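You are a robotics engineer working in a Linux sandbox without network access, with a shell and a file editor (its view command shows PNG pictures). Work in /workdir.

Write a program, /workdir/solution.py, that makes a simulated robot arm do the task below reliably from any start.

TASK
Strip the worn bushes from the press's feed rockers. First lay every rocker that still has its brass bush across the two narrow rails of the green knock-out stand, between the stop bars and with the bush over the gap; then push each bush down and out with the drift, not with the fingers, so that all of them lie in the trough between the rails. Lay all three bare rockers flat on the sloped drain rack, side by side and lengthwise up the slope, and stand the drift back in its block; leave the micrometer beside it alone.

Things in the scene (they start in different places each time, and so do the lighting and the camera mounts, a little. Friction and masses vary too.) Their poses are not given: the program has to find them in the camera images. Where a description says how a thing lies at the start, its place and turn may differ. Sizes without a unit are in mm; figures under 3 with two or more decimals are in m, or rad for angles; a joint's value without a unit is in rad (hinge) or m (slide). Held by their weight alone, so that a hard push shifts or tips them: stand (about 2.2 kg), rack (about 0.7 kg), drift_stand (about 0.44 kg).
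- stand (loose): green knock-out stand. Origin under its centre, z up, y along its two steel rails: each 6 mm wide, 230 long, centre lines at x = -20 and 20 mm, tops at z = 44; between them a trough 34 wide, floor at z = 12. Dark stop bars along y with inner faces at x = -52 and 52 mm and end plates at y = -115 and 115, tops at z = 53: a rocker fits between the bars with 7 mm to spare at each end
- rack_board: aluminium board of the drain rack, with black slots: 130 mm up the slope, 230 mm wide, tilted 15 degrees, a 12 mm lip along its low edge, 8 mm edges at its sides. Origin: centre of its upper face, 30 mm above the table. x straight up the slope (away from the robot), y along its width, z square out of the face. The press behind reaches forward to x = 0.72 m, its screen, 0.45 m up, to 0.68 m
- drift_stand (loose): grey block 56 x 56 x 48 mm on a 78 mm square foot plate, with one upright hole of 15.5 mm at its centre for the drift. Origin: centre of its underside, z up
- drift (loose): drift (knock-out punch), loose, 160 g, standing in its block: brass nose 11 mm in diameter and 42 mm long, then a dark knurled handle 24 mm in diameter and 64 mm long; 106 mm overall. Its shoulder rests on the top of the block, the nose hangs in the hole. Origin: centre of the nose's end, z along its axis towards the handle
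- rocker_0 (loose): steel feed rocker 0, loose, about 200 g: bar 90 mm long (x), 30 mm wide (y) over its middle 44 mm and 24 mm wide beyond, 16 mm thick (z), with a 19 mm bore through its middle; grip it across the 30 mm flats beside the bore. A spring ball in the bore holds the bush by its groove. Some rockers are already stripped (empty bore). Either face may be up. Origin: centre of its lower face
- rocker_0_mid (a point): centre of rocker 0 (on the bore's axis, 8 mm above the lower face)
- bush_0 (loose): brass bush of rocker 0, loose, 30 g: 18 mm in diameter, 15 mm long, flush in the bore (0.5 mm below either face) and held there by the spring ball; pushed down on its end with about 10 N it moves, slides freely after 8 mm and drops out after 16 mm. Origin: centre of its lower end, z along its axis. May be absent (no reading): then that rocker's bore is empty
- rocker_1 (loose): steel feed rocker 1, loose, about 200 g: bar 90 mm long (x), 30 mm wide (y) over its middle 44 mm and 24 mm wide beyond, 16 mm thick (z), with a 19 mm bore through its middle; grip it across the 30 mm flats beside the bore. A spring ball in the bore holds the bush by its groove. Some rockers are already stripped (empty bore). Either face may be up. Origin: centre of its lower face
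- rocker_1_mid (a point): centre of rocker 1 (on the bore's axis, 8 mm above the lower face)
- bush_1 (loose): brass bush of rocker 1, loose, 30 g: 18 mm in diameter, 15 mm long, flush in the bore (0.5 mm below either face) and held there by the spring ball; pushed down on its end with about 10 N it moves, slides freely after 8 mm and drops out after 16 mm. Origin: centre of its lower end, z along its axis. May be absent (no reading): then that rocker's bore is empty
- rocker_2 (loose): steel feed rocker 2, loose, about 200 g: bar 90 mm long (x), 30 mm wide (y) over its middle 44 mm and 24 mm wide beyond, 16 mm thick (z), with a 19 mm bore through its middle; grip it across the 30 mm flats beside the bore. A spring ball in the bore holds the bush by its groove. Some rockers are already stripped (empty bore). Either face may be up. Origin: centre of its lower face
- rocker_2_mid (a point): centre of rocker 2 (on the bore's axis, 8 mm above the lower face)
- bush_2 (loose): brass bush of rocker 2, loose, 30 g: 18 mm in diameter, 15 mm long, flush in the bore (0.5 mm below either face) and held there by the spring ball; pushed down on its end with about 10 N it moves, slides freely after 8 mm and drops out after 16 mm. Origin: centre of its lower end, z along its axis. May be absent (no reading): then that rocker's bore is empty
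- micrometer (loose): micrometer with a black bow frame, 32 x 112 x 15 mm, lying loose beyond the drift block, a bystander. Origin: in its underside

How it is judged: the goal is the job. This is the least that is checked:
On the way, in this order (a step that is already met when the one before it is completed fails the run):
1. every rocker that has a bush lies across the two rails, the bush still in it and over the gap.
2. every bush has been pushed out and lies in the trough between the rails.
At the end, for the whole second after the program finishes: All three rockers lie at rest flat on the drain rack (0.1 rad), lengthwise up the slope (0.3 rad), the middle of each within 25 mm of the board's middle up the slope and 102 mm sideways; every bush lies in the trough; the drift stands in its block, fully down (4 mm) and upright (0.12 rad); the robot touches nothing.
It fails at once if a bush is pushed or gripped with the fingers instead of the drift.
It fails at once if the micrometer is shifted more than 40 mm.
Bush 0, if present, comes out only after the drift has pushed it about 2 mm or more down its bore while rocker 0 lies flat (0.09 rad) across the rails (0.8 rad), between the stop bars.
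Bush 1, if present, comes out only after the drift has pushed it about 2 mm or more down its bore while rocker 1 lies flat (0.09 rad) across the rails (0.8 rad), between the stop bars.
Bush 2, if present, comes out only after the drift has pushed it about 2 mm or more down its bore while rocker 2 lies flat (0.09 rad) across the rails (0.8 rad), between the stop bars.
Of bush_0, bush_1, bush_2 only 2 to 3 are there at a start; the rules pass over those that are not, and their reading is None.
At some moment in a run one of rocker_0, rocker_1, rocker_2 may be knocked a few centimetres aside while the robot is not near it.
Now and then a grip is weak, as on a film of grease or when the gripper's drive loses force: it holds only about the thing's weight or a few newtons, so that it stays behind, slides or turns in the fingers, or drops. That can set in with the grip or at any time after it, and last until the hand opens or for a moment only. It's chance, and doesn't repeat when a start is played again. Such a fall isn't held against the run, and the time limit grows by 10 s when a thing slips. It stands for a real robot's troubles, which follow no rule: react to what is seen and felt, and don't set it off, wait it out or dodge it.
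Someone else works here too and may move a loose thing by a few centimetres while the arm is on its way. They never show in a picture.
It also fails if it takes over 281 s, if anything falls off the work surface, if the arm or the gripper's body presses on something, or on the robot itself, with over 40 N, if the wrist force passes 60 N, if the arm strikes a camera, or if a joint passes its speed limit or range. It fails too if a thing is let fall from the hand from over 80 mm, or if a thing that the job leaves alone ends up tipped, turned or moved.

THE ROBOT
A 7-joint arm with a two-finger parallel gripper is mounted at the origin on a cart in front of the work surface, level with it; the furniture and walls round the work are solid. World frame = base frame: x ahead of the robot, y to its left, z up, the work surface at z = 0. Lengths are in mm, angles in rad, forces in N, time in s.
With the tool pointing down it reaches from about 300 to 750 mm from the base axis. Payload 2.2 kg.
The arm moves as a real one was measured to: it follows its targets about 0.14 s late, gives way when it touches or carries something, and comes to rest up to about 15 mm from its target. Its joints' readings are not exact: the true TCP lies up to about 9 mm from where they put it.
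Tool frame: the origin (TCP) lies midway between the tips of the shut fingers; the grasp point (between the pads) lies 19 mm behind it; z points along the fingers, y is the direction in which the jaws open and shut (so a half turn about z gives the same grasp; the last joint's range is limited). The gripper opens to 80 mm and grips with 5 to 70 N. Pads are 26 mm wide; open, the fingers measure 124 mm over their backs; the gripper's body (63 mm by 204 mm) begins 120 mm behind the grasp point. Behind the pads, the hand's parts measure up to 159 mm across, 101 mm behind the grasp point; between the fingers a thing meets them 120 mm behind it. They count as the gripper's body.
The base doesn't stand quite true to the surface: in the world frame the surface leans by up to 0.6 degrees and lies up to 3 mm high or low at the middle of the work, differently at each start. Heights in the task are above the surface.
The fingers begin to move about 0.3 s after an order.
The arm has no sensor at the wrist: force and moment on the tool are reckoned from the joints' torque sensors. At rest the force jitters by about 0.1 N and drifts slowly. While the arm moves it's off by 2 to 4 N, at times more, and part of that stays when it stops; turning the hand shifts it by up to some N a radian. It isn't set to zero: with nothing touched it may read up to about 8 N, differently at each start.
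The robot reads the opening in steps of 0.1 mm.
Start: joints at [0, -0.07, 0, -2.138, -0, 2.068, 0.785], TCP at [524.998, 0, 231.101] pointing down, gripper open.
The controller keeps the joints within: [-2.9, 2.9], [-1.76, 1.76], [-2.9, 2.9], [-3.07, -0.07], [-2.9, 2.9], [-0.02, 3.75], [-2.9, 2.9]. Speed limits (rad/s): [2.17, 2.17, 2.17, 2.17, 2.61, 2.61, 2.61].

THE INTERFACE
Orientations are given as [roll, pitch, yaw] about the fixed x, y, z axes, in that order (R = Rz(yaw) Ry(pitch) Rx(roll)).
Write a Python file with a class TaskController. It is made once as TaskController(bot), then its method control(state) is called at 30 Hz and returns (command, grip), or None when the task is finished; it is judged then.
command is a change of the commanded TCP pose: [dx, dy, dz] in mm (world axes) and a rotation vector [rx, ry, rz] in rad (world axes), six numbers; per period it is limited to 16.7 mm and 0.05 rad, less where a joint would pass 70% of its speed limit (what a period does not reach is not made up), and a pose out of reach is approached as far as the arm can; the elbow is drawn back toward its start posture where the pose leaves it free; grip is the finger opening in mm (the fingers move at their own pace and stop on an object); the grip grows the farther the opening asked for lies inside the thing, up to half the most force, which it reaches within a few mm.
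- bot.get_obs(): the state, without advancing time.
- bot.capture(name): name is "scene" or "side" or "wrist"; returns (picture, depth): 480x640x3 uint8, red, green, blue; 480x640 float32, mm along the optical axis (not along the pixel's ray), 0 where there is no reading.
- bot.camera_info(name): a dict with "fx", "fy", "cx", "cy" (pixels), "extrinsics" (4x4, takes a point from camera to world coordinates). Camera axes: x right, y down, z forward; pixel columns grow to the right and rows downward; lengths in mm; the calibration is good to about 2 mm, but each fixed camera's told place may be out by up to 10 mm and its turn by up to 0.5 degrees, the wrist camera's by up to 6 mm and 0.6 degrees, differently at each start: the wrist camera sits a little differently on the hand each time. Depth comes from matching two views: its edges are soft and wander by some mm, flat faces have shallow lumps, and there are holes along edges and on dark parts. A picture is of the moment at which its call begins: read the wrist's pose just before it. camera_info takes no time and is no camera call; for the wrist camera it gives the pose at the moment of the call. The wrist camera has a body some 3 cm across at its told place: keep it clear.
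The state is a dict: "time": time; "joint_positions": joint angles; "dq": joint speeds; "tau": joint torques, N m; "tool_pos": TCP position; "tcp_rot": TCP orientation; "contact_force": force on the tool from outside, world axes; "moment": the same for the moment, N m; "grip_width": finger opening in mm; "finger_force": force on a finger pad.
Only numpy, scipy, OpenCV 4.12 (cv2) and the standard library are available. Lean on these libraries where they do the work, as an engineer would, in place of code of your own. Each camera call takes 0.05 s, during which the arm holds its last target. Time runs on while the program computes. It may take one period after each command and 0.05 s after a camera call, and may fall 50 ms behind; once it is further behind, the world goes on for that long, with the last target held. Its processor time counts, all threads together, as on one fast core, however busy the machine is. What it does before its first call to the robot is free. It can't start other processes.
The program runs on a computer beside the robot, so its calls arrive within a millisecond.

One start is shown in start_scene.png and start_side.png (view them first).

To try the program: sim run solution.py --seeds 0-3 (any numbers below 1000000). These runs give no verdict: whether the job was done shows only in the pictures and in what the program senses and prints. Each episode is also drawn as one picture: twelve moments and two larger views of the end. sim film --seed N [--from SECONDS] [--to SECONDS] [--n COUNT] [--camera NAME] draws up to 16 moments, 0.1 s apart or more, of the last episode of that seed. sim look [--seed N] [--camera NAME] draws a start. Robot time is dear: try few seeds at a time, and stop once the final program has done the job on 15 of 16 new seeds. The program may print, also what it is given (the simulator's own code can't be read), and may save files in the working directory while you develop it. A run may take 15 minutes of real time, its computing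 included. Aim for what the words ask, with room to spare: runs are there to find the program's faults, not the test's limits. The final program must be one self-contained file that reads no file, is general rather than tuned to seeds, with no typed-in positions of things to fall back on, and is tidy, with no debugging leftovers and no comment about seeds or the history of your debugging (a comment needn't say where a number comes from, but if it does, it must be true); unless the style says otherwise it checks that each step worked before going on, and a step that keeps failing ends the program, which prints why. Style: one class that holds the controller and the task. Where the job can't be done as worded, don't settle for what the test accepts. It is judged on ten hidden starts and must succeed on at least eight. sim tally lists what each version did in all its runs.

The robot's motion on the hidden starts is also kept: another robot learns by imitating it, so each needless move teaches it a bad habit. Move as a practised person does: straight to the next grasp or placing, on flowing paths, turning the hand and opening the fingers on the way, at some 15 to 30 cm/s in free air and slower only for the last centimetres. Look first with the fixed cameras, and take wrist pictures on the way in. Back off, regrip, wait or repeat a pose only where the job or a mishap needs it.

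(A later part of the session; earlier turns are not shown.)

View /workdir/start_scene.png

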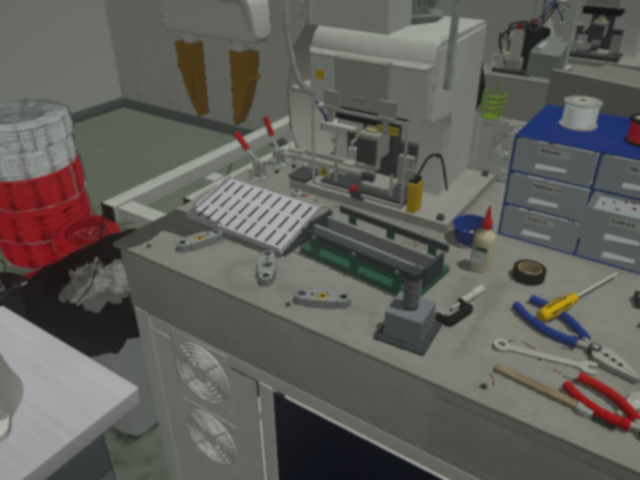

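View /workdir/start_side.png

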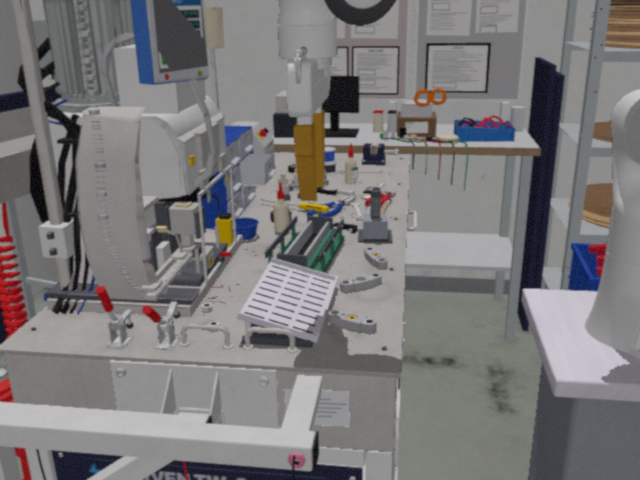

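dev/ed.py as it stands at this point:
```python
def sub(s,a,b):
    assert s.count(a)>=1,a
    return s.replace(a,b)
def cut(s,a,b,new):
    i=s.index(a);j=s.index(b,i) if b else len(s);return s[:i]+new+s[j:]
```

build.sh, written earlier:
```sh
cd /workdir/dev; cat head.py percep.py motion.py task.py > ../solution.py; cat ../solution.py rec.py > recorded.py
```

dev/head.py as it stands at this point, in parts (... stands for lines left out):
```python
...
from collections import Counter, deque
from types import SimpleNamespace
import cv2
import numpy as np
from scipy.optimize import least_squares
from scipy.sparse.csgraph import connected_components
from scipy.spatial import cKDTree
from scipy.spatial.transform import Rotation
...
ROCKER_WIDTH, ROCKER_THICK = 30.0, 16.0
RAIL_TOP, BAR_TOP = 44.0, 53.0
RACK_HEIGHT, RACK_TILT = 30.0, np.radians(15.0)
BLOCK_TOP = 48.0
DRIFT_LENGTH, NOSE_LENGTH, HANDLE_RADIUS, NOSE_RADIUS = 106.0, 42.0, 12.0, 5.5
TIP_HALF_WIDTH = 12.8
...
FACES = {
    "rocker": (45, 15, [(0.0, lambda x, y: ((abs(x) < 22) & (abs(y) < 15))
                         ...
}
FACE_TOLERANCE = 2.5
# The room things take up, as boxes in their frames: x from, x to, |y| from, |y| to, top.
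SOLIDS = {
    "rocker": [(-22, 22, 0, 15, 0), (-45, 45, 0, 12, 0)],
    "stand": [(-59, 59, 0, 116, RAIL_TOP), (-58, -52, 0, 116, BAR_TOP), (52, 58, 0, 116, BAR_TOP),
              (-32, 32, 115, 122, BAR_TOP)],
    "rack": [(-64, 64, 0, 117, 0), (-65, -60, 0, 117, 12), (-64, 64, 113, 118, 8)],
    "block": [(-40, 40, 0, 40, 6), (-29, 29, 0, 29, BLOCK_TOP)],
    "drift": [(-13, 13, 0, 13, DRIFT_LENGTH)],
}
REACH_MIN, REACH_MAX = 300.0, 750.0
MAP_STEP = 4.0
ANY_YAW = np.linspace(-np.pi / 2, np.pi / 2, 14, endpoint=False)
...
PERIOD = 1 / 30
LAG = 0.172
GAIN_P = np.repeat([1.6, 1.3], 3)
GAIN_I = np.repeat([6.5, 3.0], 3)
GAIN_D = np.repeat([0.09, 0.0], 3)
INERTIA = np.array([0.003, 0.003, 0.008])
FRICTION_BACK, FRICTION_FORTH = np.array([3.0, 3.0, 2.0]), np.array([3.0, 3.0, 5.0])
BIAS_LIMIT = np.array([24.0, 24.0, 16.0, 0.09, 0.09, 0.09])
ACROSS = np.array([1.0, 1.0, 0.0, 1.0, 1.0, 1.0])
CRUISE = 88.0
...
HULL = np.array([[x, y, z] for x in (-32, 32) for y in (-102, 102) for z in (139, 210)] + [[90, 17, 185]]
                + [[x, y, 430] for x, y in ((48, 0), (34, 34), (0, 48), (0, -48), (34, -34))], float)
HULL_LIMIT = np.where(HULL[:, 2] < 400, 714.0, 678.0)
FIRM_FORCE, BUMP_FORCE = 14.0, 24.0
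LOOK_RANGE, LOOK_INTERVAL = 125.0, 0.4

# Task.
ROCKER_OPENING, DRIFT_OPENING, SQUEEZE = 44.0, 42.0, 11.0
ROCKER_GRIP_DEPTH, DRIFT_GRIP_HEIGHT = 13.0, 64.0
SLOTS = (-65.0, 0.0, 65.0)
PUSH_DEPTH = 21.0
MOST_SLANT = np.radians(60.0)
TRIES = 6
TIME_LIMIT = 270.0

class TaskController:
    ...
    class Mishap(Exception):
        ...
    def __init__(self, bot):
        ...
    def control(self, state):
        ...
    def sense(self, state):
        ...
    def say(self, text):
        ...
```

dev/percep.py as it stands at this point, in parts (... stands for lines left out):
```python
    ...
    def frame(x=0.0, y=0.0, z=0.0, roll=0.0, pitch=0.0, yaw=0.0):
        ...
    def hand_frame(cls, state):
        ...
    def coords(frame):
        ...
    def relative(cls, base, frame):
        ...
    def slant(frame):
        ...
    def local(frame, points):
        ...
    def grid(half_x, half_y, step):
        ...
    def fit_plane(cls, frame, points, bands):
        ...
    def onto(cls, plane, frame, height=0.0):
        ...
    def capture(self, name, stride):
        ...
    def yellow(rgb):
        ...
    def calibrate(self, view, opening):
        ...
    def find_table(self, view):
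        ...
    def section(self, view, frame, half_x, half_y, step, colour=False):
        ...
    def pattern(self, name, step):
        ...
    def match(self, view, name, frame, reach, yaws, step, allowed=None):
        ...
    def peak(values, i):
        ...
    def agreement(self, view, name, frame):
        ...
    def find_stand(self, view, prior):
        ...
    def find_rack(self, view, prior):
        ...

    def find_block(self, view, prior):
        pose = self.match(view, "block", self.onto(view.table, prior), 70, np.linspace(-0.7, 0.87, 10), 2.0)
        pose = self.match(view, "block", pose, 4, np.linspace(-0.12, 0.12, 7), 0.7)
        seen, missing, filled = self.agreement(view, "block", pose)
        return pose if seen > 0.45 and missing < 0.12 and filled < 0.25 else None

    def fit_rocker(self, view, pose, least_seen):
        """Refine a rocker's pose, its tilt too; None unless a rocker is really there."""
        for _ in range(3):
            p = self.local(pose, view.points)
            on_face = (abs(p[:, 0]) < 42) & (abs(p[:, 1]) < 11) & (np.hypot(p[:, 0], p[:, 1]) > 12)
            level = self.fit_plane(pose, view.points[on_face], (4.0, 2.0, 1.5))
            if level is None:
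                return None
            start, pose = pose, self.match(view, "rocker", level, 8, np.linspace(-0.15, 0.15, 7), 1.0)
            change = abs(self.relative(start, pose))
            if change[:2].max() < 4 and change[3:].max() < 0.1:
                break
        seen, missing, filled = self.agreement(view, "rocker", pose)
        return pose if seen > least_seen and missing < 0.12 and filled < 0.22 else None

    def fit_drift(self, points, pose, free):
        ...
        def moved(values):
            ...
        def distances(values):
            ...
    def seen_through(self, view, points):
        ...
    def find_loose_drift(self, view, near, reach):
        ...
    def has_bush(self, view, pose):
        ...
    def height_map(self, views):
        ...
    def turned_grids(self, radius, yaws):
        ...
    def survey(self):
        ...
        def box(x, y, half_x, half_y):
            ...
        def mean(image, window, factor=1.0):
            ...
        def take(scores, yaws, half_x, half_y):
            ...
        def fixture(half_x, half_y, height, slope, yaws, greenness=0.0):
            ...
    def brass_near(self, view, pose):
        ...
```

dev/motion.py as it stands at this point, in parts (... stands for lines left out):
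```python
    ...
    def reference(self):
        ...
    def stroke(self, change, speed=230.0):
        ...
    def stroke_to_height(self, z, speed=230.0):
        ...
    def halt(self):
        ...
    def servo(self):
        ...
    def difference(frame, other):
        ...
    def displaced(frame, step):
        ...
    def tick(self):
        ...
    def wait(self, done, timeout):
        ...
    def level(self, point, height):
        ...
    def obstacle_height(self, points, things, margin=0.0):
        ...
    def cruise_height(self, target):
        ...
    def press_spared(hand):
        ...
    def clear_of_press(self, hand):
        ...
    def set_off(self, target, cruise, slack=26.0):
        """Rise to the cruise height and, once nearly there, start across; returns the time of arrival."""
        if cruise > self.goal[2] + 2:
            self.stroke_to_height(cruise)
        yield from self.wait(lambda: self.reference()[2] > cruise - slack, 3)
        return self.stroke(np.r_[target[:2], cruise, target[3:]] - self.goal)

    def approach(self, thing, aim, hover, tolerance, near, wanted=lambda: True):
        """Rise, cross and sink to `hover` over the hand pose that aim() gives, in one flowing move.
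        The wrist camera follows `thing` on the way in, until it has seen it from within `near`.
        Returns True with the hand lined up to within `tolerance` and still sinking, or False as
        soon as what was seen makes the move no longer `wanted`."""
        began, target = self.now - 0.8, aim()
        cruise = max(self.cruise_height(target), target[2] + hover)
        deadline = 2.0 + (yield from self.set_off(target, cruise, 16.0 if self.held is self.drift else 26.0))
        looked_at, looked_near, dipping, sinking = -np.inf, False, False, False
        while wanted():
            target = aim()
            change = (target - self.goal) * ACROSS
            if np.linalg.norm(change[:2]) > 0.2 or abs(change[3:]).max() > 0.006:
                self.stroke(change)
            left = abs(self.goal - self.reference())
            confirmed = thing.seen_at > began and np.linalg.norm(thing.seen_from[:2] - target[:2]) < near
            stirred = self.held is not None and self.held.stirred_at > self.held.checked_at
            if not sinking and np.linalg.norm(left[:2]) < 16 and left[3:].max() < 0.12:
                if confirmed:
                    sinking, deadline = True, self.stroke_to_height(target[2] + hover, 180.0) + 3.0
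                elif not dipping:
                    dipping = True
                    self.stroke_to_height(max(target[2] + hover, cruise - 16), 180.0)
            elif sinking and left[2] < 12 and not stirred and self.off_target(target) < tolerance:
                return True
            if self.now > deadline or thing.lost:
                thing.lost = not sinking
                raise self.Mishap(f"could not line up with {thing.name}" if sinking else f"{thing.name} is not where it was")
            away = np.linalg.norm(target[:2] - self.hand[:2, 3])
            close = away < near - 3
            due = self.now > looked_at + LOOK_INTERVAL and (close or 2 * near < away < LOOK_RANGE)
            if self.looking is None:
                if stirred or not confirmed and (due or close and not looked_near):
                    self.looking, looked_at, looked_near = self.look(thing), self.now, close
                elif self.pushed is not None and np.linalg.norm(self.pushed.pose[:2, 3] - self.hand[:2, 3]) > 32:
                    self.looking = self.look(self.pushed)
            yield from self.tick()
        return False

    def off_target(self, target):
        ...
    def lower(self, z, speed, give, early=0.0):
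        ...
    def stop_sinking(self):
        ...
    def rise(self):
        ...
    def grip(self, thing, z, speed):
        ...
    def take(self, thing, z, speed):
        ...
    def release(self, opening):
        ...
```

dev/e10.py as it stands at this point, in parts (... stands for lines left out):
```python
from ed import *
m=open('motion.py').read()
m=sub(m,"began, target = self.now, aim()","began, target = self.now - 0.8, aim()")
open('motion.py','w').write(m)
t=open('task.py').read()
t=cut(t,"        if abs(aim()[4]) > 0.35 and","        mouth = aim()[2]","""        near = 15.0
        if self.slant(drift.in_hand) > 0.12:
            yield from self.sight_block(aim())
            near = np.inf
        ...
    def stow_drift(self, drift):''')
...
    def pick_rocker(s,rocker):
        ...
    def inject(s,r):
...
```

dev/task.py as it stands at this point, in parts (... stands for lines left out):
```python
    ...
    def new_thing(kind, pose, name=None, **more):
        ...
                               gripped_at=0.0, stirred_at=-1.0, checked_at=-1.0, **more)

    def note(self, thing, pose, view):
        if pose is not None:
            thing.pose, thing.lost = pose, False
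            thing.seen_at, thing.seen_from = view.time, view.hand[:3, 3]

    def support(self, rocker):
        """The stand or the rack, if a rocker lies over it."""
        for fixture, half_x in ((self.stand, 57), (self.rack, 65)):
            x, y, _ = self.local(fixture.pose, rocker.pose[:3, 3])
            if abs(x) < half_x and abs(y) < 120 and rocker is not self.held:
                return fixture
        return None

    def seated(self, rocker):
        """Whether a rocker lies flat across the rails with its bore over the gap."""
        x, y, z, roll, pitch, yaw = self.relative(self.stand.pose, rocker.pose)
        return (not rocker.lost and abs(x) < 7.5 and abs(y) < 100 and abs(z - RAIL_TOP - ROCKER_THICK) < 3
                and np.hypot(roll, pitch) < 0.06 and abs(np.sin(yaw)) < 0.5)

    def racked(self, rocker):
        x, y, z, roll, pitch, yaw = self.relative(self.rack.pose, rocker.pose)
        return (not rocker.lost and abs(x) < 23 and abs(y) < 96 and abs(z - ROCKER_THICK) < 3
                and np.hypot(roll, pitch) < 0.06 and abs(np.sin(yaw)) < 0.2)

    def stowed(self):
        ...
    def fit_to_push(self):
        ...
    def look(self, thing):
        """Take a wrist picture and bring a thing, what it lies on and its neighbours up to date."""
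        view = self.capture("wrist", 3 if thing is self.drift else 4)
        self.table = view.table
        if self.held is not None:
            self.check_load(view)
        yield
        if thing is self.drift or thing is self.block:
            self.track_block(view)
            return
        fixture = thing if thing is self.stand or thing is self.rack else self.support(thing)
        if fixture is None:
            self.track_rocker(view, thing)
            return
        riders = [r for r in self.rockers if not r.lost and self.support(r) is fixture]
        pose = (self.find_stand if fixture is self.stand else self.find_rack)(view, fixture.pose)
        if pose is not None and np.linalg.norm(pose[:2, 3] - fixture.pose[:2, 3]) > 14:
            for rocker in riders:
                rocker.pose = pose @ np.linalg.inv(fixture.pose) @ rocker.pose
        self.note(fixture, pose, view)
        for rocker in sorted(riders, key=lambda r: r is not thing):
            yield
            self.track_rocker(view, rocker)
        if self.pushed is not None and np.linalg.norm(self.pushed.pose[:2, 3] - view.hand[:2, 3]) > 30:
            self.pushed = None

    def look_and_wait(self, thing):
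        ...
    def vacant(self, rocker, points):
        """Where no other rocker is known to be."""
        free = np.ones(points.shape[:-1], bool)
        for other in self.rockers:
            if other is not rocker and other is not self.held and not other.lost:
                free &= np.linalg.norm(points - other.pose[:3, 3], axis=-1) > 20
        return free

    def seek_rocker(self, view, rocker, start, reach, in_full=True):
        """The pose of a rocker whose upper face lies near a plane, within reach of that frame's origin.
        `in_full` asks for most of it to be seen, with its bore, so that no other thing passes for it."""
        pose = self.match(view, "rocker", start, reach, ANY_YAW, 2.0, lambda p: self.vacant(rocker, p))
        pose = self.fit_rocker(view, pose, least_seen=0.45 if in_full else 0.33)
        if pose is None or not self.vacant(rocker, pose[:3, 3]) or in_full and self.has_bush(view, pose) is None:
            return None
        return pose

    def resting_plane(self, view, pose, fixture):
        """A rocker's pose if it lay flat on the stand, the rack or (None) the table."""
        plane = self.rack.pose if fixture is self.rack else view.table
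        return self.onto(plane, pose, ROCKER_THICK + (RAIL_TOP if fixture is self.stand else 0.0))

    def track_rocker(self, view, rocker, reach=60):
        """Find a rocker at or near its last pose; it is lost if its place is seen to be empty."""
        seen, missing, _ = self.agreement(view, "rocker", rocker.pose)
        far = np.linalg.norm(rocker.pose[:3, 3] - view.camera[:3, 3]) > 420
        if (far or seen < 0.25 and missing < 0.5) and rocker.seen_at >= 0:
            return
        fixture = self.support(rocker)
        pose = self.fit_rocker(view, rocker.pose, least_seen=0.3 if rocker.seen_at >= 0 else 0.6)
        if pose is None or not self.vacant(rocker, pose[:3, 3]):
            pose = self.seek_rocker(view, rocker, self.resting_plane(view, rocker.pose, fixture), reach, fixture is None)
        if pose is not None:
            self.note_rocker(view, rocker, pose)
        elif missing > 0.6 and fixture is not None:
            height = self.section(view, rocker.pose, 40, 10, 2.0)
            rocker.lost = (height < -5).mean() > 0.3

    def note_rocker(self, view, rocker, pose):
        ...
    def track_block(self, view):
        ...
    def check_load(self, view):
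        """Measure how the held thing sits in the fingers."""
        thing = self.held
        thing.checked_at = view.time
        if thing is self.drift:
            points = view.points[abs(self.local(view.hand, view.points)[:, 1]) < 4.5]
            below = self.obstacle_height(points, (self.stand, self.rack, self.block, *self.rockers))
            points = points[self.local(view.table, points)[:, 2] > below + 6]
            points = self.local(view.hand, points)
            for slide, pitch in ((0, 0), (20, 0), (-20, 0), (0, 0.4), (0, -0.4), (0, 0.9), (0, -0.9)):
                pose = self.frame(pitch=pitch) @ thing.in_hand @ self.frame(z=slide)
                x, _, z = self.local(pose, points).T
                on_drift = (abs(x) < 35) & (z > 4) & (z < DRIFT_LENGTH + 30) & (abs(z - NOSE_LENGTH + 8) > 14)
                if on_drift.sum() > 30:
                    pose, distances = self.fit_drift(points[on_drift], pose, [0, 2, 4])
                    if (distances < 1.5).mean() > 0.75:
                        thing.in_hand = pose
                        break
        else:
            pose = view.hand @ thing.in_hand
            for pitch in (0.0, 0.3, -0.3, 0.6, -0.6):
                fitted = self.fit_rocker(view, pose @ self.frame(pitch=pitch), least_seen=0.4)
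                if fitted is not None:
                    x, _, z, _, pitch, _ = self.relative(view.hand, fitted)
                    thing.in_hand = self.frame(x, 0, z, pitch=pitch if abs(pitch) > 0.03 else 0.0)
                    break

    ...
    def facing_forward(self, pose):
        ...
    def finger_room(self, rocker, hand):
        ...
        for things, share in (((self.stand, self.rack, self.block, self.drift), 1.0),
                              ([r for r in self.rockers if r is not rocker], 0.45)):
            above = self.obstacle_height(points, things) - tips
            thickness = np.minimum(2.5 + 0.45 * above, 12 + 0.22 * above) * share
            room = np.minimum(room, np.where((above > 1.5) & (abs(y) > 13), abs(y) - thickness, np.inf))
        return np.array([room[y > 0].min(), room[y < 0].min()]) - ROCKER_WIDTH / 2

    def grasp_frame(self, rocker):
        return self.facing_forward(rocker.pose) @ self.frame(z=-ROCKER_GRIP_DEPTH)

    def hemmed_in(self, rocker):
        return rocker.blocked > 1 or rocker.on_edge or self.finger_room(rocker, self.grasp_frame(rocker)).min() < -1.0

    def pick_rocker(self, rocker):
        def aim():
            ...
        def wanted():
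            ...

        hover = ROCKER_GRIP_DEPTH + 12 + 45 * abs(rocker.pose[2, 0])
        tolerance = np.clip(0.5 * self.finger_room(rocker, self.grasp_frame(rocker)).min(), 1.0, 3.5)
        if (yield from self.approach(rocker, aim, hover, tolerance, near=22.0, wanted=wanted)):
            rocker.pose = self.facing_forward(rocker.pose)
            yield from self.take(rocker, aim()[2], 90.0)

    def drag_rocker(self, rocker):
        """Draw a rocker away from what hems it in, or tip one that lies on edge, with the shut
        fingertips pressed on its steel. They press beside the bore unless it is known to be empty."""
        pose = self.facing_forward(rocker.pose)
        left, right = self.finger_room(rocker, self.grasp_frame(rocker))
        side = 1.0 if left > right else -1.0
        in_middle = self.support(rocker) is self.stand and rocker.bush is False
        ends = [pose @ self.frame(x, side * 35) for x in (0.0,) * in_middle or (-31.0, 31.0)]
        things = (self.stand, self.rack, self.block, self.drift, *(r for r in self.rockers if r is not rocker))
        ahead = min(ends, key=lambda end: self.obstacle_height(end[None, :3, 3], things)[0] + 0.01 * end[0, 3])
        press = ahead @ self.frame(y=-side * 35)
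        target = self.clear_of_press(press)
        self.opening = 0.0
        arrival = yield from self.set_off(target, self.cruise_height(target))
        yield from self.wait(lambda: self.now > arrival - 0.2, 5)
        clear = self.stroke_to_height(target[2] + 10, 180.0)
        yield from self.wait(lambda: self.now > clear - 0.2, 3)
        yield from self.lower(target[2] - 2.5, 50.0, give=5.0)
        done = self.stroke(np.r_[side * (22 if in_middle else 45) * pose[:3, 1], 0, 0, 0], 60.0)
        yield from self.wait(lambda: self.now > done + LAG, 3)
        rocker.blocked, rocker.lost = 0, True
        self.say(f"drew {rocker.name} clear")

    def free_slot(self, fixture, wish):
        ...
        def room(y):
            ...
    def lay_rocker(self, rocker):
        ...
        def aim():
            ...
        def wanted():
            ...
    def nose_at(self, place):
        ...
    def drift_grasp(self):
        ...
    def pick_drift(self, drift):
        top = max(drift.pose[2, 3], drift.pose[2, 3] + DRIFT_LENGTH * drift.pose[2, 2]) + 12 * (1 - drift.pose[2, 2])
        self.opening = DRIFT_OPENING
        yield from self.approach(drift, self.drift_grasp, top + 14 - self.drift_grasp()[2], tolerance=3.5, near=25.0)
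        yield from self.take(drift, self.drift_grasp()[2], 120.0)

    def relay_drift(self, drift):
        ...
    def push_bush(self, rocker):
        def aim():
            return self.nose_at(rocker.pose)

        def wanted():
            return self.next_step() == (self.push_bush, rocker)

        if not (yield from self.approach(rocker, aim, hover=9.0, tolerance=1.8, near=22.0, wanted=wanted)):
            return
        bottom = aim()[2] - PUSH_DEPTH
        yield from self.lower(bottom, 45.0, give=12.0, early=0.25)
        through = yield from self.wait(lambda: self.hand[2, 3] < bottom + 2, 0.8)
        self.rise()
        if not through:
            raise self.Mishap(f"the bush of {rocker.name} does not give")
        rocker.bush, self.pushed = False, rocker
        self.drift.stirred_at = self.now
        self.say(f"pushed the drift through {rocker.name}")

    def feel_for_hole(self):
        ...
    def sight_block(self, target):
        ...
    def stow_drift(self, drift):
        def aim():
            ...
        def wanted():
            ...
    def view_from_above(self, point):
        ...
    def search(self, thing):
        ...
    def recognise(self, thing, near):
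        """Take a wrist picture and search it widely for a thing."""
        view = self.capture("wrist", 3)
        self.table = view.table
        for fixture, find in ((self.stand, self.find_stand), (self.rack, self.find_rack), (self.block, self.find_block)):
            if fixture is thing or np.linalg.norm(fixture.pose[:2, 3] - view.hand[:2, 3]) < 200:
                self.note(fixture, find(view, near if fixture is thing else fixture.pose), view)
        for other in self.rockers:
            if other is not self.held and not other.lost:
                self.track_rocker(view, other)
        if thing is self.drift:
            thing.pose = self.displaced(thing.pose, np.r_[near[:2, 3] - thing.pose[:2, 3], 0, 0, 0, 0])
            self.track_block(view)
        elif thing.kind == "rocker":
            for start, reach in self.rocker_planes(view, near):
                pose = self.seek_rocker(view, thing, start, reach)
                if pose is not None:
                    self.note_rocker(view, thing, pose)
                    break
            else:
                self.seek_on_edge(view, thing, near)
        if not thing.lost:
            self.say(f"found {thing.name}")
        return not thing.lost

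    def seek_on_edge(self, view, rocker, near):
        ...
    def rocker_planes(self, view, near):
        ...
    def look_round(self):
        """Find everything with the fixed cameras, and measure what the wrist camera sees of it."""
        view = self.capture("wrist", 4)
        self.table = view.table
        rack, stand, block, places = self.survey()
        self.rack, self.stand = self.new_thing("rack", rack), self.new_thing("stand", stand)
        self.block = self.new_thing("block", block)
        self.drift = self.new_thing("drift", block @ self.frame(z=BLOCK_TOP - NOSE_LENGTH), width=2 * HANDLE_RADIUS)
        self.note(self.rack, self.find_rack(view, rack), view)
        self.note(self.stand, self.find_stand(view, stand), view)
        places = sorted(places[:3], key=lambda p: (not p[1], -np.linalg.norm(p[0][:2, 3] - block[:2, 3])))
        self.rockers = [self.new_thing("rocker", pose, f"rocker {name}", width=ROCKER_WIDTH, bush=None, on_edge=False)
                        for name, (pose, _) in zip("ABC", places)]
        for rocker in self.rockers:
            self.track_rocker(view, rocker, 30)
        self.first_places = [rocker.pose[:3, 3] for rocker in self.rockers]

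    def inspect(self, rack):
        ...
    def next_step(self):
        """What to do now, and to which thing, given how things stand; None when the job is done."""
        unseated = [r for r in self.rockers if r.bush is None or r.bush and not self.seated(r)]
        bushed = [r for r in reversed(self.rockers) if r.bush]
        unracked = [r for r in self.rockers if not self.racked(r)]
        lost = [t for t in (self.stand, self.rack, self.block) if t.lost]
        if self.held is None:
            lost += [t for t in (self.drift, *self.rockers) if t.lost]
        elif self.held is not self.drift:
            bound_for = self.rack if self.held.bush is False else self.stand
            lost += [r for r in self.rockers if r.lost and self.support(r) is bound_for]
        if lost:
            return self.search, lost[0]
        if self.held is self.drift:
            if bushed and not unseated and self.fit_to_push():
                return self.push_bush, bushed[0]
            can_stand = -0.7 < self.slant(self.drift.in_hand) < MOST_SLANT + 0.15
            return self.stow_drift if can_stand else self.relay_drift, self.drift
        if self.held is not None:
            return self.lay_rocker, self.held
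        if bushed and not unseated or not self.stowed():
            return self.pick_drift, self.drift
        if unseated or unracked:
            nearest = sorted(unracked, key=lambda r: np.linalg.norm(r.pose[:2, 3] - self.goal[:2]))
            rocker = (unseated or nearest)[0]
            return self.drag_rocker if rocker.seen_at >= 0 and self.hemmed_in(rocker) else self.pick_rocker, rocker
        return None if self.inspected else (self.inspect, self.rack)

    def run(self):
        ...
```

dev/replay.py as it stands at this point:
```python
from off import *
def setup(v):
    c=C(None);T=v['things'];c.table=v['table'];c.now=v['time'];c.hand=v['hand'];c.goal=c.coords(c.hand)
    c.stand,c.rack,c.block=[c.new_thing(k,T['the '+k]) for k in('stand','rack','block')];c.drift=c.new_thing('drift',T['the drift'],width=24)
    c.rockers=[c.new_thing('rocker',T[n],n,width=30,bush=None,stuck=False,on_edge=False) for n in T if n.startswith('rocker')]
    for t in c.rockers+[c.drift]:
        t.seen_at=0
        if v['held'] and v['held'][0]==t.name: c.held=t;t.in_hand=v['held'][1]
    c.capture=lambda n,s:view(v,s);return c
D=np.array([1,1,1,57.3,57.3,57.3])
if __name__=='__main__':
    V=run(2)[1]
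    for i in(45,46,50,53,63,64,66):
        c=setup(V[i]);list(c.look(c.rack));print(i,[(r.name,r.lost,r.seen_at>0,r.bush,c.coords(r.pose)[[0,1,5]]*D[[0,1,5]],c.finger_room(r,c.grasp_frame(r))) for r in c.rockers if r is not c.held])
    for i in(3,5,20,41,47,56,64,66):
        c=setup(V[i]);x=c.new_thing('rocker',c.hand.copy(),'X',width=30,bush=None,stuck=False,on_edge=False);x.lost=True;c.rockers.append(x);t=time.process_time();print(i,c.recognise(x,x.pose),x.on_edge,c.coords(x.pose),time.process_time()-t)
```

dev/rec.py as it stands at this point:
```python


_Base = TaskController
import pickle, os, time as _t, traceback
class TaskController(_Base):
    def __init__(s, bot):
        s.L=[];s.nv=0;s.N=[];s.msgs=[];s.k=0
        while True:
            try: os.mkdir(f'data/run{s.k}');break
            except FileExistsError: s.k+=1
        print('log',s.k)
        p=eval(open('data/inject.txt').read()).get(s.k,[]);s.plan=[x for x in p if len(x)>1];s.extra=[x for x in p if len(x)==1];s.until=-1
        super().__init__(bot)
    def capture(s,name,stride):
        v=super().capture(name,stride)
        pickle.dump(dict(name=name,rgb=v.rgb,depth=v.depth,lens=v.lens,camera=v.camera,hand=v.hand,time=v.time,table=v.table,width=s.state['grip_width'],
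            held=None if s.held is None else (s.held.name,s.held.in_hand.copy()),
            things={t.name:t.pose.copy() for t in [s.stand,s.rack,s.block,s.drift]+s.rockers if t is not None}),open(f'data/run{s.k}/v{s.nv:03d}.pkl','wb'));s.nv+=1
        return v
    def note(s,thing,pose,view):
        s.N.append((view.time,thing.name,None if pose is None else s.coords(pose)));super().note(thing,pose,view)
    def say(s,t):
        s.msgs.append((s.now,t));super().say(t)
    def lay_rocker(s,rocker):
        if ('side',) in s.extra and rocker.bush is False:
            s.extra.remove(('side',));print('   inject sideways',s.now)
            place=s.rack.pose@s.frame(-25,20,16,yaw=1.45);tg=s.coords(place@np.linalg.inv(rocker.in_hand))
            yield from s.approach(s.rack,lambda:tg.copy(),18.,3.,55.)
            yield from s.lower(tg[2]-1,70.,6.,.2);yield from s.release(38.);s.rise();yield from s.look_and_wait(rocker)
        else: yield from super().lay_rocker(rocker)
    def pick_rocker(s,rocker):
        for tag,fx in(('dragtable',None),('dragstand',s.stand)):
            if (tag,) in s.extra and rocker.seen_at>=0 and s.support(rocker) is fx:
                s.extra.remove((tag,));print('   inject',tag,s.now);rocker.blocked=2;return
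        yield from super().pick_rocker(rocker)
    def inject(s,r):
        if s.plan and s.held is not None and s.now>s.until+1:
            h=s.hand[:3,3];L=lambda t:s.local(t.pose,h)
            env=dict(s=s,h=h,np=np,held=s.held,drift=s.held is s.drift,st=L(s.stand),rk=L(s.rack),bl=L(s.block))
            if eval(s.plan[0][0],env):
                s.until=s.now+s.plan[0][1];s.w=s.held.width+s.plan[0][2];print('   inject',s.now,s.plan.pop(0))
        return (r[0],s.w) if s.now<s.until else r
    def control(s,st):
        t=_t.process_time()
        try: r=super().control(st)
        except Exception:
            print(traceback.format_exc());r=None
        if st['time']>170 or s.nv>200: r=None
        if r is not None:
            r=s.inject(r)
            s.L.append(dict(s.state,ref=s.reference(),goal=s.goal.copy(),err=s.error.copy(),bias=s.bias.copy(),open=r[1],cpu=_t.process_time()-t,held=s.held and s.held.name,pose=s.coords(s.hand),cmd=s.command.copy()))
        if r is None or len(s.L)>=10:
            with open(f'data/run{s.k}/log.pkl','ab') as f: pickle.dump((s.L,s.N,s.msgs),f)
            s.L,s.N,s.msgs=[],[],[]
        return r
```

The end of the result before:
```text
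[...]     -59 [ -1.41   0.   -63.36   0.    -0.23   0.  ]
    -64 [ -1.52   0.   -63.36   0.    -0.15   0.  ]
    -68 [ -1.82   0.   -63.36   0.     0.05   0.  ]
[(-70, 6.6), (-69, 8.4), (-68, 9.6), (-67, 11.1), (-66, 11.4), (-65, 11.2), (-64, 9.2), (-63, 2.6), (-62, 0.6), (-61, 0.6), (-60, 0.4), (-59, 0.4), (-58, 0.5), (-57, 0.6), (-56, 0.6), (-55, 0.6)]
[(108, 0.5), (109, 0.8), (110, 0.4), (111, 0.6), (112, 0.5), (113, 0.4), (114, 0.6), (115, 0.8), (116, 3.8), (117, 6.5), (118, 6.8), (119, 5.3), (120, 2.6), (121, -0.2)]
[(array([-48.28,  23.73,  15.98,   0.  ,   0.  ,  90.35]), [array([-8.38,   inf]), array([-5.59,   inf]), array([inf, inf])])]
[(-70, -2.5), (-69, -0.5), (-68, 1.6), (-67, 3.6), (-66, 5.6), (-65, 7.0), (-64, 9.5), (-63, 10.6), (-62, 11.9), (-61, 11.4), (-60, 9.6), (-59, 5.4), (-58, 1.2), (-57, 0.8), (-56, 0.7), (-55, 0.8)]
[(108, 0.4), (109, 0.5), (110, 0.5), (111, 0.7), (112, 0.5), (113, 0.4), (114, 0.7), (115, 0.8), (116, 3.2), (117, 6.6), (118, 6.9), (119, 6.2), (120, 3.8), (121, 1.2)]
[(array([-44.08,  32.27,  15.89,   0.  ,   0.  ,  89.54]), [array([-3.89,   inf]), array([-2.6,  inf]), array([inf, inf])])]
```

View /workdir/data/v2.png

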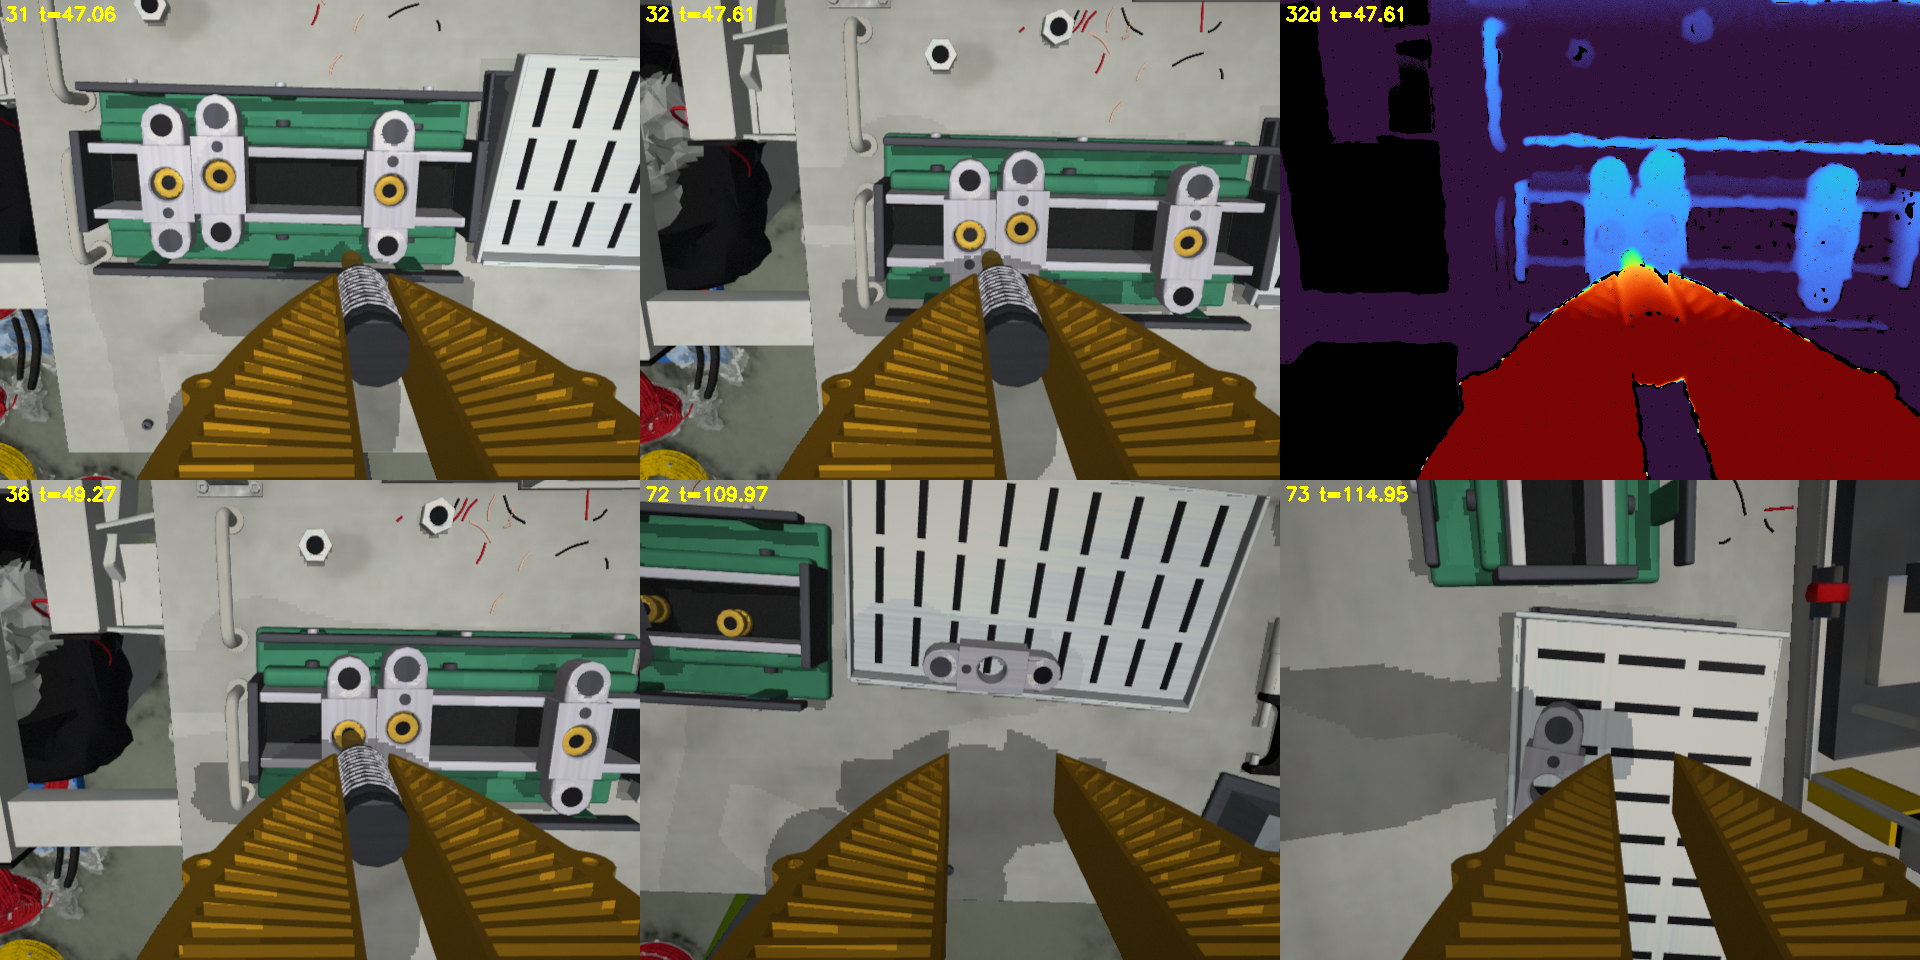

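```bash
cd /workdir/dev; cat > e11.py <<'EOF'
from ed import *
h=open('head.py').read()
h=sub(h,'(-65, -60, 0, 117, 12)','(-69, -60, 0, 117, 12)')
h=sub(h,'ROCKER_GRIP_DEPTH, DRIFT_GRIP_HEIGHT = 13.0, 64.0','ROCKER_GRIP_DEPTHS, DRIFT_GRIP_HEIGHT = (13.0, 7.0, 4.0), 64.0')
open('head.py','w').write(h)

p=open('percep.py').read()
p=sub(p,'''    def fit_rocker(self, view, pose, least_seen):
        """Refine a rocker's pose, its tilt too; None unless a rocker is really there."""''','''    def fit_rocker(self, view, pose, expected):
        """Refine a rocker's pose, its tilt too; None unless a rocker is really there. Where one is
        `expected` a part of it will do; elsewhere its bore must be seen, so that nothing else passes for it."""''')
p=sub(p,"        return pose if seen > least_seen and missing < 0.12 and filled < 0.22 else None\n","""        convincing = seen > 0.3 if expected else seen > 0.45 and self.has_bush(view, pose) is not None
        return pose if convincing and missing < 0.12 and filled < 0.42 else None
""")
open('percep.py','w').write(p)

m=open('motion.py').read()
m=sub(m,"began, target = self.now - 0.8, aim()","began, target = self.now, aim()")
m=sub(m,"def approach(self, thing, aim, hover, tolerance, near, wanted=lambda: True):","def approach(self, thing, aim, hover, near, tolerance=None, wanted=lambda: True):")
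m=sub(m,"""        Returns True with the hand lined up to within `tolerance` and still sinking, or False as
        soon as what was seen makes the move no longer `wanted`.\"\"\"""","""        Returns True with the hand still sinking and lined up to within `tolerance` (or what the open
        fingers allow), or False as soon as what was seen makes the move no longer `wanted`.\"\"\"""")
m=sub(m,"confirmed = thing.seen_at > began and np.linalg.norm(thing.seen_from[:2] - target[:2]) < near",
"""seen_near = thing.seen_at > began and np.linalg.norm(thing.seen_from[:2] - target[:2]) < near
            confirmed = seen_near or near == np.inf
            allowed = tolerance or np.clip((self.opening - thing.width) / 4, 0.8, 3.5)""")
m=sub(m,"self.off_target(target) < tolerance","self.off_target(target) < allowed")
open('motion.py','w').write(m)

t=open('task.py').read()
t=sub(t,'''    def support(self, rocker):''','''    def note_fixture(self, fixture, pose, view):
        """Note the pose of the stand, the rack or the block; rockers not just seen on it go along."""
        for rocker in self.rockers:
            if pose is not None and self.support(rocker) is fixture and rocker.seen_at < view.time - 1.0:
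                rocker.pose = pose @ np.linalg.inv(fixture.pose) @ rocker.pose
        self.note(fixture, pose, view)

    def support(self, rocker):''')
t=sub(t,"""        pose = (self.find_stand if fixture is self.stand else self.find_rack)(view, fixture.pose)
        if pose is not None and np.linalg.norm(pose[:2, 3] - fixture.pose[:2, 3]) > 14:
            for rocker in riders:
                rocker.pose = pose @ np.linalg.inv(fixture.pose) @ rocker.pose
        self.note(fixture, pose, view)
""","""        find = self.find_stand if fixture is self.stand else self.find_rack
        self.note_fixture(fixture, find(view, fixture.pose), view)
""")
t=sub(t,"self.note(fixture, find(view, near if","self.note_fixture(fixture, find(view, near if")
t=sub(t,"return (not rocker.lost and abs(x) < 7.5 and abs(y) < 100 and abs(z - RAIL_TOP - ROCKER_THICK) < 3\n                and np.hypot(roll, pitch) < 0.06 and abs(np.sin(yaw)) < 0.5)",
"return (not rocker.lost and rocker.jams < 2 and abs(x) < 8.7 and abs(y) < 104\n                and abs(z - RAIL_TOP - ROCKER_THICK) < 3 and np.hypot(roll, pitch) < 0.06 and abs(np.sin(yaw)) < 0.5)")
t=sub(t,"not rocker.lost and abs(x) < 23 and abs(y) < 96","not rocker.lost and -28 < x < 18 and abs(y) < 97")
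t=cut(t,"    def seek_rocker(","    def resting_plane",'''    def seek_rocker(self, view, rocker, start, reach, expected=False):
        """The pose of a rocker whose upper face lies near a plane, within reach of that frame's origin."""
        pose = self.match(view, "rocker", start, reach, ANY_YAW, 2.0, lambda p: self.vacant(rocker, p))
        pose = self.fit_rocker(view, pose, expected)
        return pose if pose is not None and self.vacant(rocker, pose[:3, 3]) else None

''')
t=sub(t,"least_seen=0.3 if rocker.seen_at >= 0 else 0.6)","expected=rocker.seen_at >= 0)")
t=sub(t,"""            pose = self.seek_rocker(view, rocker, self.resting_plane(view, rocker.pose, fixture), reach, fixture is None)
""","""            start = self.resting_plane(view, rocker.pose, fixture)
            pose = self.seek_rocker(view, rocker, start, reach, expected=fixture is not None)
""")
t=sub(t,"least_seen=0.4)","expected=True)")
t=cut(t,"    def grasp_frame(","    def drag_rocker",'''    def rocker_grasp(self, rocker):
        """The hand frame for the deepest grip that leaves the fingers room, and the room on either side."""
        for depth in ROCKER_GRIP_DEPTHS:
            hand = self.facing_forward(rocker.pose) @ self.frame(z=-depth)
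            room = self.finger_room(rocker, hand)
            if room.min() > -0.5:
                break
        return hand, room if depth == ROCKER_GRIP_DEPTHS[0] else room.clip(max=5.5)

    def hemmed_in(self, rocker):
        return rocker.seen_at >= 0 and (rocker.blocked > 1 or rocker.on_edge or self.rocker_grasp(rocker)[1].min() < -0.5)

    def pick_rocker(self, rocker):
        def aim():
            hand, room = self.rocker_grasp(rocker)
            left, right = np.clip(0.6 * room, 1.2, (ROCKER_OPENING - ROCKER_WIDTH) / 2)
            self.opening = ROCKER_WIDTH + left + right
            return self.clear_of_press(hand @ self.frame(y=(left - right) / 2))

        def wanted():
            in_place = self.seated(rocker) if rocker.bush else rocker.bush is False and self.racked(rocker)
            stray = any(r.lost for r in self.rockers if r is not rocker)
            return not (in_place or stray or self.hemmed_in(rocker))

        hover = ROCKER_GRIP_DEPTHS[0] + 12 + 45 * abs(rocker.pose[2, 0])
        if (yield from self.approach(rocker, aim, hover, near=22.0, wanted=wanted)):
            rocker.pose, rocker.jams = self.facing_forward(rocker.pose), 0
            yield from self.take(rocker, aim()[2], 90.0)

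''')
t=sub(t,"left, right = self.finger_room(rocker, self.grasp_frame(rocker))\n        side","left, right = self.finger_room(rocker, pose @ self.frame(z=-ROCKER_GRIP_DEPTHS[0]))\n        side")
t=sub(t,"[2], tolerance=3.5, near=25.0)","[2], near=25.0)")
t=sub(t,"""        if not through:
""","""        if not through:
            rocker.jams += 1
""")
t=sub(t,"bush=None, on_edge=False)","bush=None, on_edge=False, jams=0)")
t=sub(t,"""        elif self.held is not self.drift:
            bound_for""","""        elif self.held is self.drift:
            lost += [r for r in bushed if r.lost and self.fit_to_push()]
        else:
            bound_for""")
t=cut(t,"            nearest = sorted(unracked","        return None if self.inspected","""            nearest = sorted(unracked, key=lambda r: np.linalg.norm(r.pose[:2, 3] - self.goal[:2]))
            free = [r for r in unseated or nearest if not self.hemmed_in(r)]
            return (self.pick_rocker, free[0]) if free else (self.drag_rocker, (unseated or nearest)[0])
""")
open('task.py','w').write(t)
r=open('replay.py').read()
r=sub(r,"stuck=False,on_edge=False","jams=0,on_edge=False")
open('replay.py','w').write(r)
r=open('rec.py').read()
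r=sub(r,"18.,3.,55.)","18.,55.,3.)")
open('rec.py','w').write(r)
EOF
python3 e11.py; sh build.sh; cat > t12.py <<'EOF'
from replay import *
for k,I in((8,(31,32,33,36,46,72,74)),(4,(38,39,41,42,43))):
  V=run(k)[1]
  for i in I:
    c=setup(V[i]);list(c.look(c.rack if i>70 else c.stand))
    t=time.process_time();G=[c.rocker_grasp(r) for r in c.rockers];t=time.process_time()-t
    print(k,i,[(r.name[-1],bool(r.lost),r.seen_at>0,r.bush,(c.coords(r.pose)*D)[[0,1,5]].round(1).tolist(),round(c.relative(r.pose,g[0])[2]),g[1].round(1).tolist()) for r,g in zip(c.rockers,G) if r is not c.held],round(t*1e3))
EOF
python3 t12.py; cat t5.py
```

```text
8 31 [('A', False, True, True, [607.4, 13.9, -0.5], -4, [-0.5, 5.5]), ('B', False, True, True, [599.4, -84.2, -0.3], -13, [inf, 30.8]), ('C', False, True, True, [602.6, 44.5, -0.1], -4, [5.5, -0.4])] 31
8 32 [('A', False, True, True, [608.4, 15.2, -0.0], -4, [-2.0, 5.5]), ('B', False, True, True, [600.5, -83.6, -1.2], -13, [inf, 30.8]), ('C', False, True, True, [603.6, 44.6, 0.0], -4, [5.5, -1.9])] 30
8 33 [('A', False, True, True, [609.0, 15.3, -1.7], -4, [-3.3, 5.5]), ('B', False, True, True, [600.5, -83.2, -0.5], -13, [inf, 30.9]), ('C', False, True, None, [603.3, 44.3, 2.0], -4, [5.5, -3.5])] 30
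8 36 [('A', False, True, True, [608.5, 15.5, 0.5], -4, [-1.9, 5.5]), ('B', False, True, True, [600.9, -83.2, -1.0], -13, [inf, 30.9]), ('C', False, True, None, [603.2, 44.9, 0.6], -4, [5.5, -2.0])] 29
8 46 [('A', False, True, True, [607.2, 13.9, -0.3], -4, [-0.5, 5.5]), ('B', False, True, True, [599.6, -84.0, -1.3], -13, [inf, 30.8]), ('C', False, True, True, [602.1, 44.2, 0.1], -4, [5.5, -0.4])] 31
8 72 [('A', False, False, None, [604.4, -22.8, 14.8], -13, [32.2, inf]), ('B', False, True, False, [564.2, -250.4, 87.3], -4, [5.5, 5.5]), ('C', False, False, None, [602.3, 43.8, -0.8], -13, [32.6, 29.3])] 27
8 74 [('A', False, False, None, [604.4, -22.8, 14.8], -13, [32.2, inf]), ('B', False, True, False, [578.3, -241.5, 82.0], -4, [5.5, 5.5]), ('C', False, False, None, [602.3, 43.8, -0.8], -13, [32.6, 29.3])] 27
4 38 [('A', False, True, False, [623.0, -233.4, -1.1], -13, [20.6, inf]), ('B', False, False, None, [620.7, -309.0, -0.1], -13, [inf, inf]), ('C', False, False, None, [590.3, -99.5, -3.4], -13, [inf, 28.4])] 13
4 39 [('A', False, True, False, [623.1, -235.3, -1.0], -7, [5.5, 0.5]), ('B', False, True, None, [615.0, -268.8, 3.5], -7, [0.4, 5.5]), ('C', False, False, None, [590.3, -99.5, -3.4], -13, [inf, 28.3])] 21
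4 41 [('A', False, True, False, [626.7, -235.2, -7.1], -13, [21.9, 2.2]), ('B', False, True, False, [616.3, -271.9, -1.4], -13, [3.7, inf]), ('C', False, False, None, [586.3, -102.5, -4.6], -13, [inf, 25.2])] 12
4 42 [('A', False, True, False, [626.6, -235.2, -6.9], -13, [21.9, 2.2]), ('B', False, True, False, [615.9, -272.0, -0.8], -13, [3.7, inf]), ('C', False, False, None, [584.6, -103.4, -4.7], -13, [inf, 25.2])] 13
4 43 [('A', False, True, False, [627.1, -234.8, -6.8], -13, [21.9, 3.7]), ('B', False, True, False, [617.1, -271.8, -1.4], -13, [3.7, inf]), ('C', False, False, None, [584.6, -103.4, -4.7], -13, [inf, 25.2])] 12
from off import *
class Bot:
    def get_obs(s): return s.d['st']
    def camera_info(s,n): return s.d[n][2]
    def capture(s,n): return s.d[n][:2]
for k in range(1):
    c=C(Bot());c.bot.d=load(k);r=c.control(c.bot.d['st']);r=c.control(c.bot.d['st'])
    print(k,[(r.pose[:2,3].round(),r.bush) for r in c.rockers],[b for p,b in c.survey()[3]],c.opening,c.stand.seen_at)
L,V,N,M=run(1)
for i in (22,23,24,25,27,28,29):
    c.held=c.drift;c.table=V[i]['table']
    for t in [c.stand,c.rack,c.block]+c.rockers: t.pose=V[i]['things'][t.name]
    c.drift.in_hand=c.frame(3,0,-84,pitch=.1);t=time.process_time();c.check_load(view(V[i]));print(c.coords(c.drift.in_hand),time.process_time()-t)
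```

```bash
cd /workdir/dev; python3 - <<'EOF'
from ed import *
t=open('task.py').read()
t=cut(t,"    def rocker_grasp(","    def pick_rocker",'''    def rocker_grasp(self, rocker):
        """The hand frame for a rocker and the room on either side of it. A shallow grip is
        taken where it passes over a low edge that leaves no room for the full one."""
        hands = [self.facing_forward(rocker.pose) @ self.frame(z=-depth) for depth in ROCKER_GRIP_DEPTHS]
        room = self.finger_room(rocker, hands[0])
        if room.min() < LEAST_ROOM:
            for hand in hands[1:]:
                if self.finger_room(rocker, hand).min() > 5.5:
                    return hand, np.full(2, 5.5)
        return hands[0], room

    def hemmed_in(self, rocker):
        if rocker.seen_at < 0:
            return False
        return rocker.blocked > 1 or rocker.on_edge or self.rocker_grasp(rocker)[1].min() < LEAST_ROOM

''')
open('task.py','w').write(t)
h=open('head.py').read()
h=sub(h,"SLOTS =","LEAST_ROOM = 0.5\nSLOTS =")
open('head.py','w').write(h)
r=open('rec.py').read()
r=sub(r,"s.release(38.);s.rise();yield from s.look_and_wait(rocker)","s.release(38.);s.rise();yield from s.wait(lambda:False,1.);yield from s.look_and_wait(rocker)")
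r=sub(r,"st['time']>170","st['time']>118")
open('rec.py','w').write(r)
EOF
sh build.sh; python3 t12.py | cut -c1-260
cat > ../data/inject.txt <<'EOF'
{9:[('side',)],
 10:[("drift and s.pushed is not None and h[2]>125",0.4,1.5),("not drift and held.bush is False and h[2]>80 and not any(r.bush for r in s.rockers) and abs(rk[1])<205",0.4,1.5)]}
EOF
cd ..; (sim run dev/recorded.py --seeds 6 > data/o1.txt 2>&1 &) ; while [ ! -d data/run9 ]; do sleep 2; done; sim run dev/recorded.py --seeds 7 > data/o2.txt 2>&1; while ! grep -q "1 run" data/o1.txt; do sleep 5; done; cat data/o1.txt data/o2.txt
```

```text
8 31 [('A', False, True, True, [607.4, 13.9, -0.5], -13, [-2.3, inf]), ('B', False, True, True, [599.4, -84.2, -0.3], -13, [inf, 30.8]), ('C', False, True, True, [602.6, 44.5, -0.1], -13, [31.0, -2.3])] 31
8 32 [('A', False, True, True, [608.4, 15.2, -0.0], -13, [-3.8, inf]), ('B', False, True, True, [600.5, -83.6, -1.2], -13, [inf, 30.8]), ('C', False, True, True, [603.6, 44.6, 0.0], -13, [31.0, -3.7])] 30
8 33 [('A', False, True, True, [609.0, 15.3, -1.7], -13, [-5.2, inf]), ('B', False, True, True, [600.5, -83.2, -0.5], -13, [inf, 30.9]), ('C', False, True, None, [603.3, 44.3, 2.0], -13, [30.7, -5.4])] 29
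8 36 [('A', False, True, True, [608.5, 15.5, 0.5], -13, [-3.7, inf]), ('B', False, True, True, [600.9, -83.2, -1.0], -13, [inf, 30.9]), ('C', False, True, None, [603.2, 44.9, 0.6], -13, [31.0, -3.8])] 29
8 46 [('A', False, True, True, [607.2, 13.9, -0.3], -13, [-2.3, inf]), ('B', False, True, True, [599.6, -84.0, -1.3], -13, [inf, 30.8]), ('C', False, True, True, [602.1, 44.2, 0.1], -13, [31.1, -2.2])] 28
8 72 [('A', False, False, None, [604.4, -22.8, 14.8], -13, [32.2, inf]), ('B', False, True, False, [564.2, -250.4, 87.3], -4, [5.5, 5.5]), ('C', False, False, None, [602.3, 43.8, -0.8], -13, [32.6, 29.3])] 24
8 74 [('A', False, False, None, [604.4, -22.8, 14.8], -13, [32.2, inf]), ('B', False, True, False, [578.3, -241.5, 82.0], -4, [5.5, 5.5]), ('C', False, False, None, [602.3, 43.8, -0.8], -13, [32.6, 29.3])] 23
4 38 [('A', False, True, False, [623.0, -233.4, -1.1], -13, [20.6, inf]), ('B', False, False, None, [620.7, -309.0, -0.1], -13, [inf, inf]), ('C', False, False, None, [590.3, -99.5, -3.4], -13, [inf, 28.4])] 16
4 39 [('A', False, True, False, [623.1, -235.3, -1.0], -13, [23.4, -0.8]), ('B', False, True, None, [615.0, -268.8, 3.5], -13, [-0.8, inf]), ('C', False, False, None, [590.3, -99.5, -3.4], -13, [inf, 28.3])] 41
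4 41 [('A', False, True, False, [626.7, -235.2, -7.1], -13, [21.9, 2.2]), ('B', False, True, False, [616.3, -271.9, -1.4], -13, [3.7, inf]), ('C', False, False, None, [586.3, -102.5, -4.6], -13, [inf, 25.2])] 14
4 42 [('A', False, True, False, [626.6, -235.2, -6.9], -13, [21.9, 2.2]), ('B', False, True, False, [615.9, -272.0, -0.8], -13, [3.7, inf]), ('C', False, False, None, [584.6, -103.4, -4.7], -13, [inf, 25.2])] 15
4 43 [('A', False, True, False, [627.1, -234.8, -6.8], -13, [21.9, 3.7]), ('B', False, True, False, [617.1, -271.8, -1.4], -13, [3.7, inf]), ('C', False, False, None, [584.6, -103.4, -4.7], -13, [inf, 25.2])] 16
seed 6: ran (64.51 s, 0.14 s of it while the program computed)
  peaks (forces smoothed over 0.04 s; joint_speed as a share of its limit): {'wrist_N': 5.39, 'joint_speed': 0.43}; upsets: ['rocker_0 knocked at 20.4 s']
  printed:
    log 9
       5.7 s  rocker A lies on the stand
      11.3 s  rocker B lies on the stand
      18.3 s  rocker C lies on the stand
      26.6 s  pushed the drift through rocker C
      28.8 s  pushed the drift through rocker B
      31.5 s  pushed the drift through rocker A
      38.2 s  the drift stands in its block
       inject sideways 42.4083
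      42.6 s  rocker B slipped out of the fingers
      43.0 s  found rocker B
      46.8 s  rocker B lies on the rack
      52.4 s  rocker C lies on the rack
      56.0 s  the fingers did not close on rocker A
      57.8 s  the fingers did not close on rocker A
      59.6 s  the fingers did not close on rocker A
      61.4 s  the fingers did not close on rocker A
      63.2 s  the fingers did not close on rocker A
      63.2 s  giving up at pick rocker (rocker A): it keeps failing
seed 6 drawn, picture: /workdir/pics/film_26_6.png
1 run
seed 7: ran (79.64 s, 1.64 s of it while the program computed)
  peaks (forces smoothed over 0.04 s; joint_speed as a share of its limit): {'wrist_N': 5.35, 'joint_speed': 0.61}; upsets: ['rocker_1 knocked at 32.0 s']
  printed:
    log 10
       6.0 s  rocker A lies on the stand
      12.8 s  rocker B lies on the stand
      18.3 s  rocker C lies on the stand
      24.6 s  pushed the drift through rocker C
       inject 25.05 ('drift and s.pushed is not None and h[2]>125', 0.4, 1.5)
      25.9 s  the drift slipped out of the fingers
      35.5 s  cannot find the drift
      43.0 s  cannot find the drift
      51.2 s  cannot find the drift
      58.5 s  cannot find the drift
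      71.0 s  cannot find the drift
      78.3 s  cannot find the drift
      78.3 s  giving up at search (the drift): it keeps failing
seed 7 drawn, picture: /workdir/pics/film_27_7.png
1 run
```

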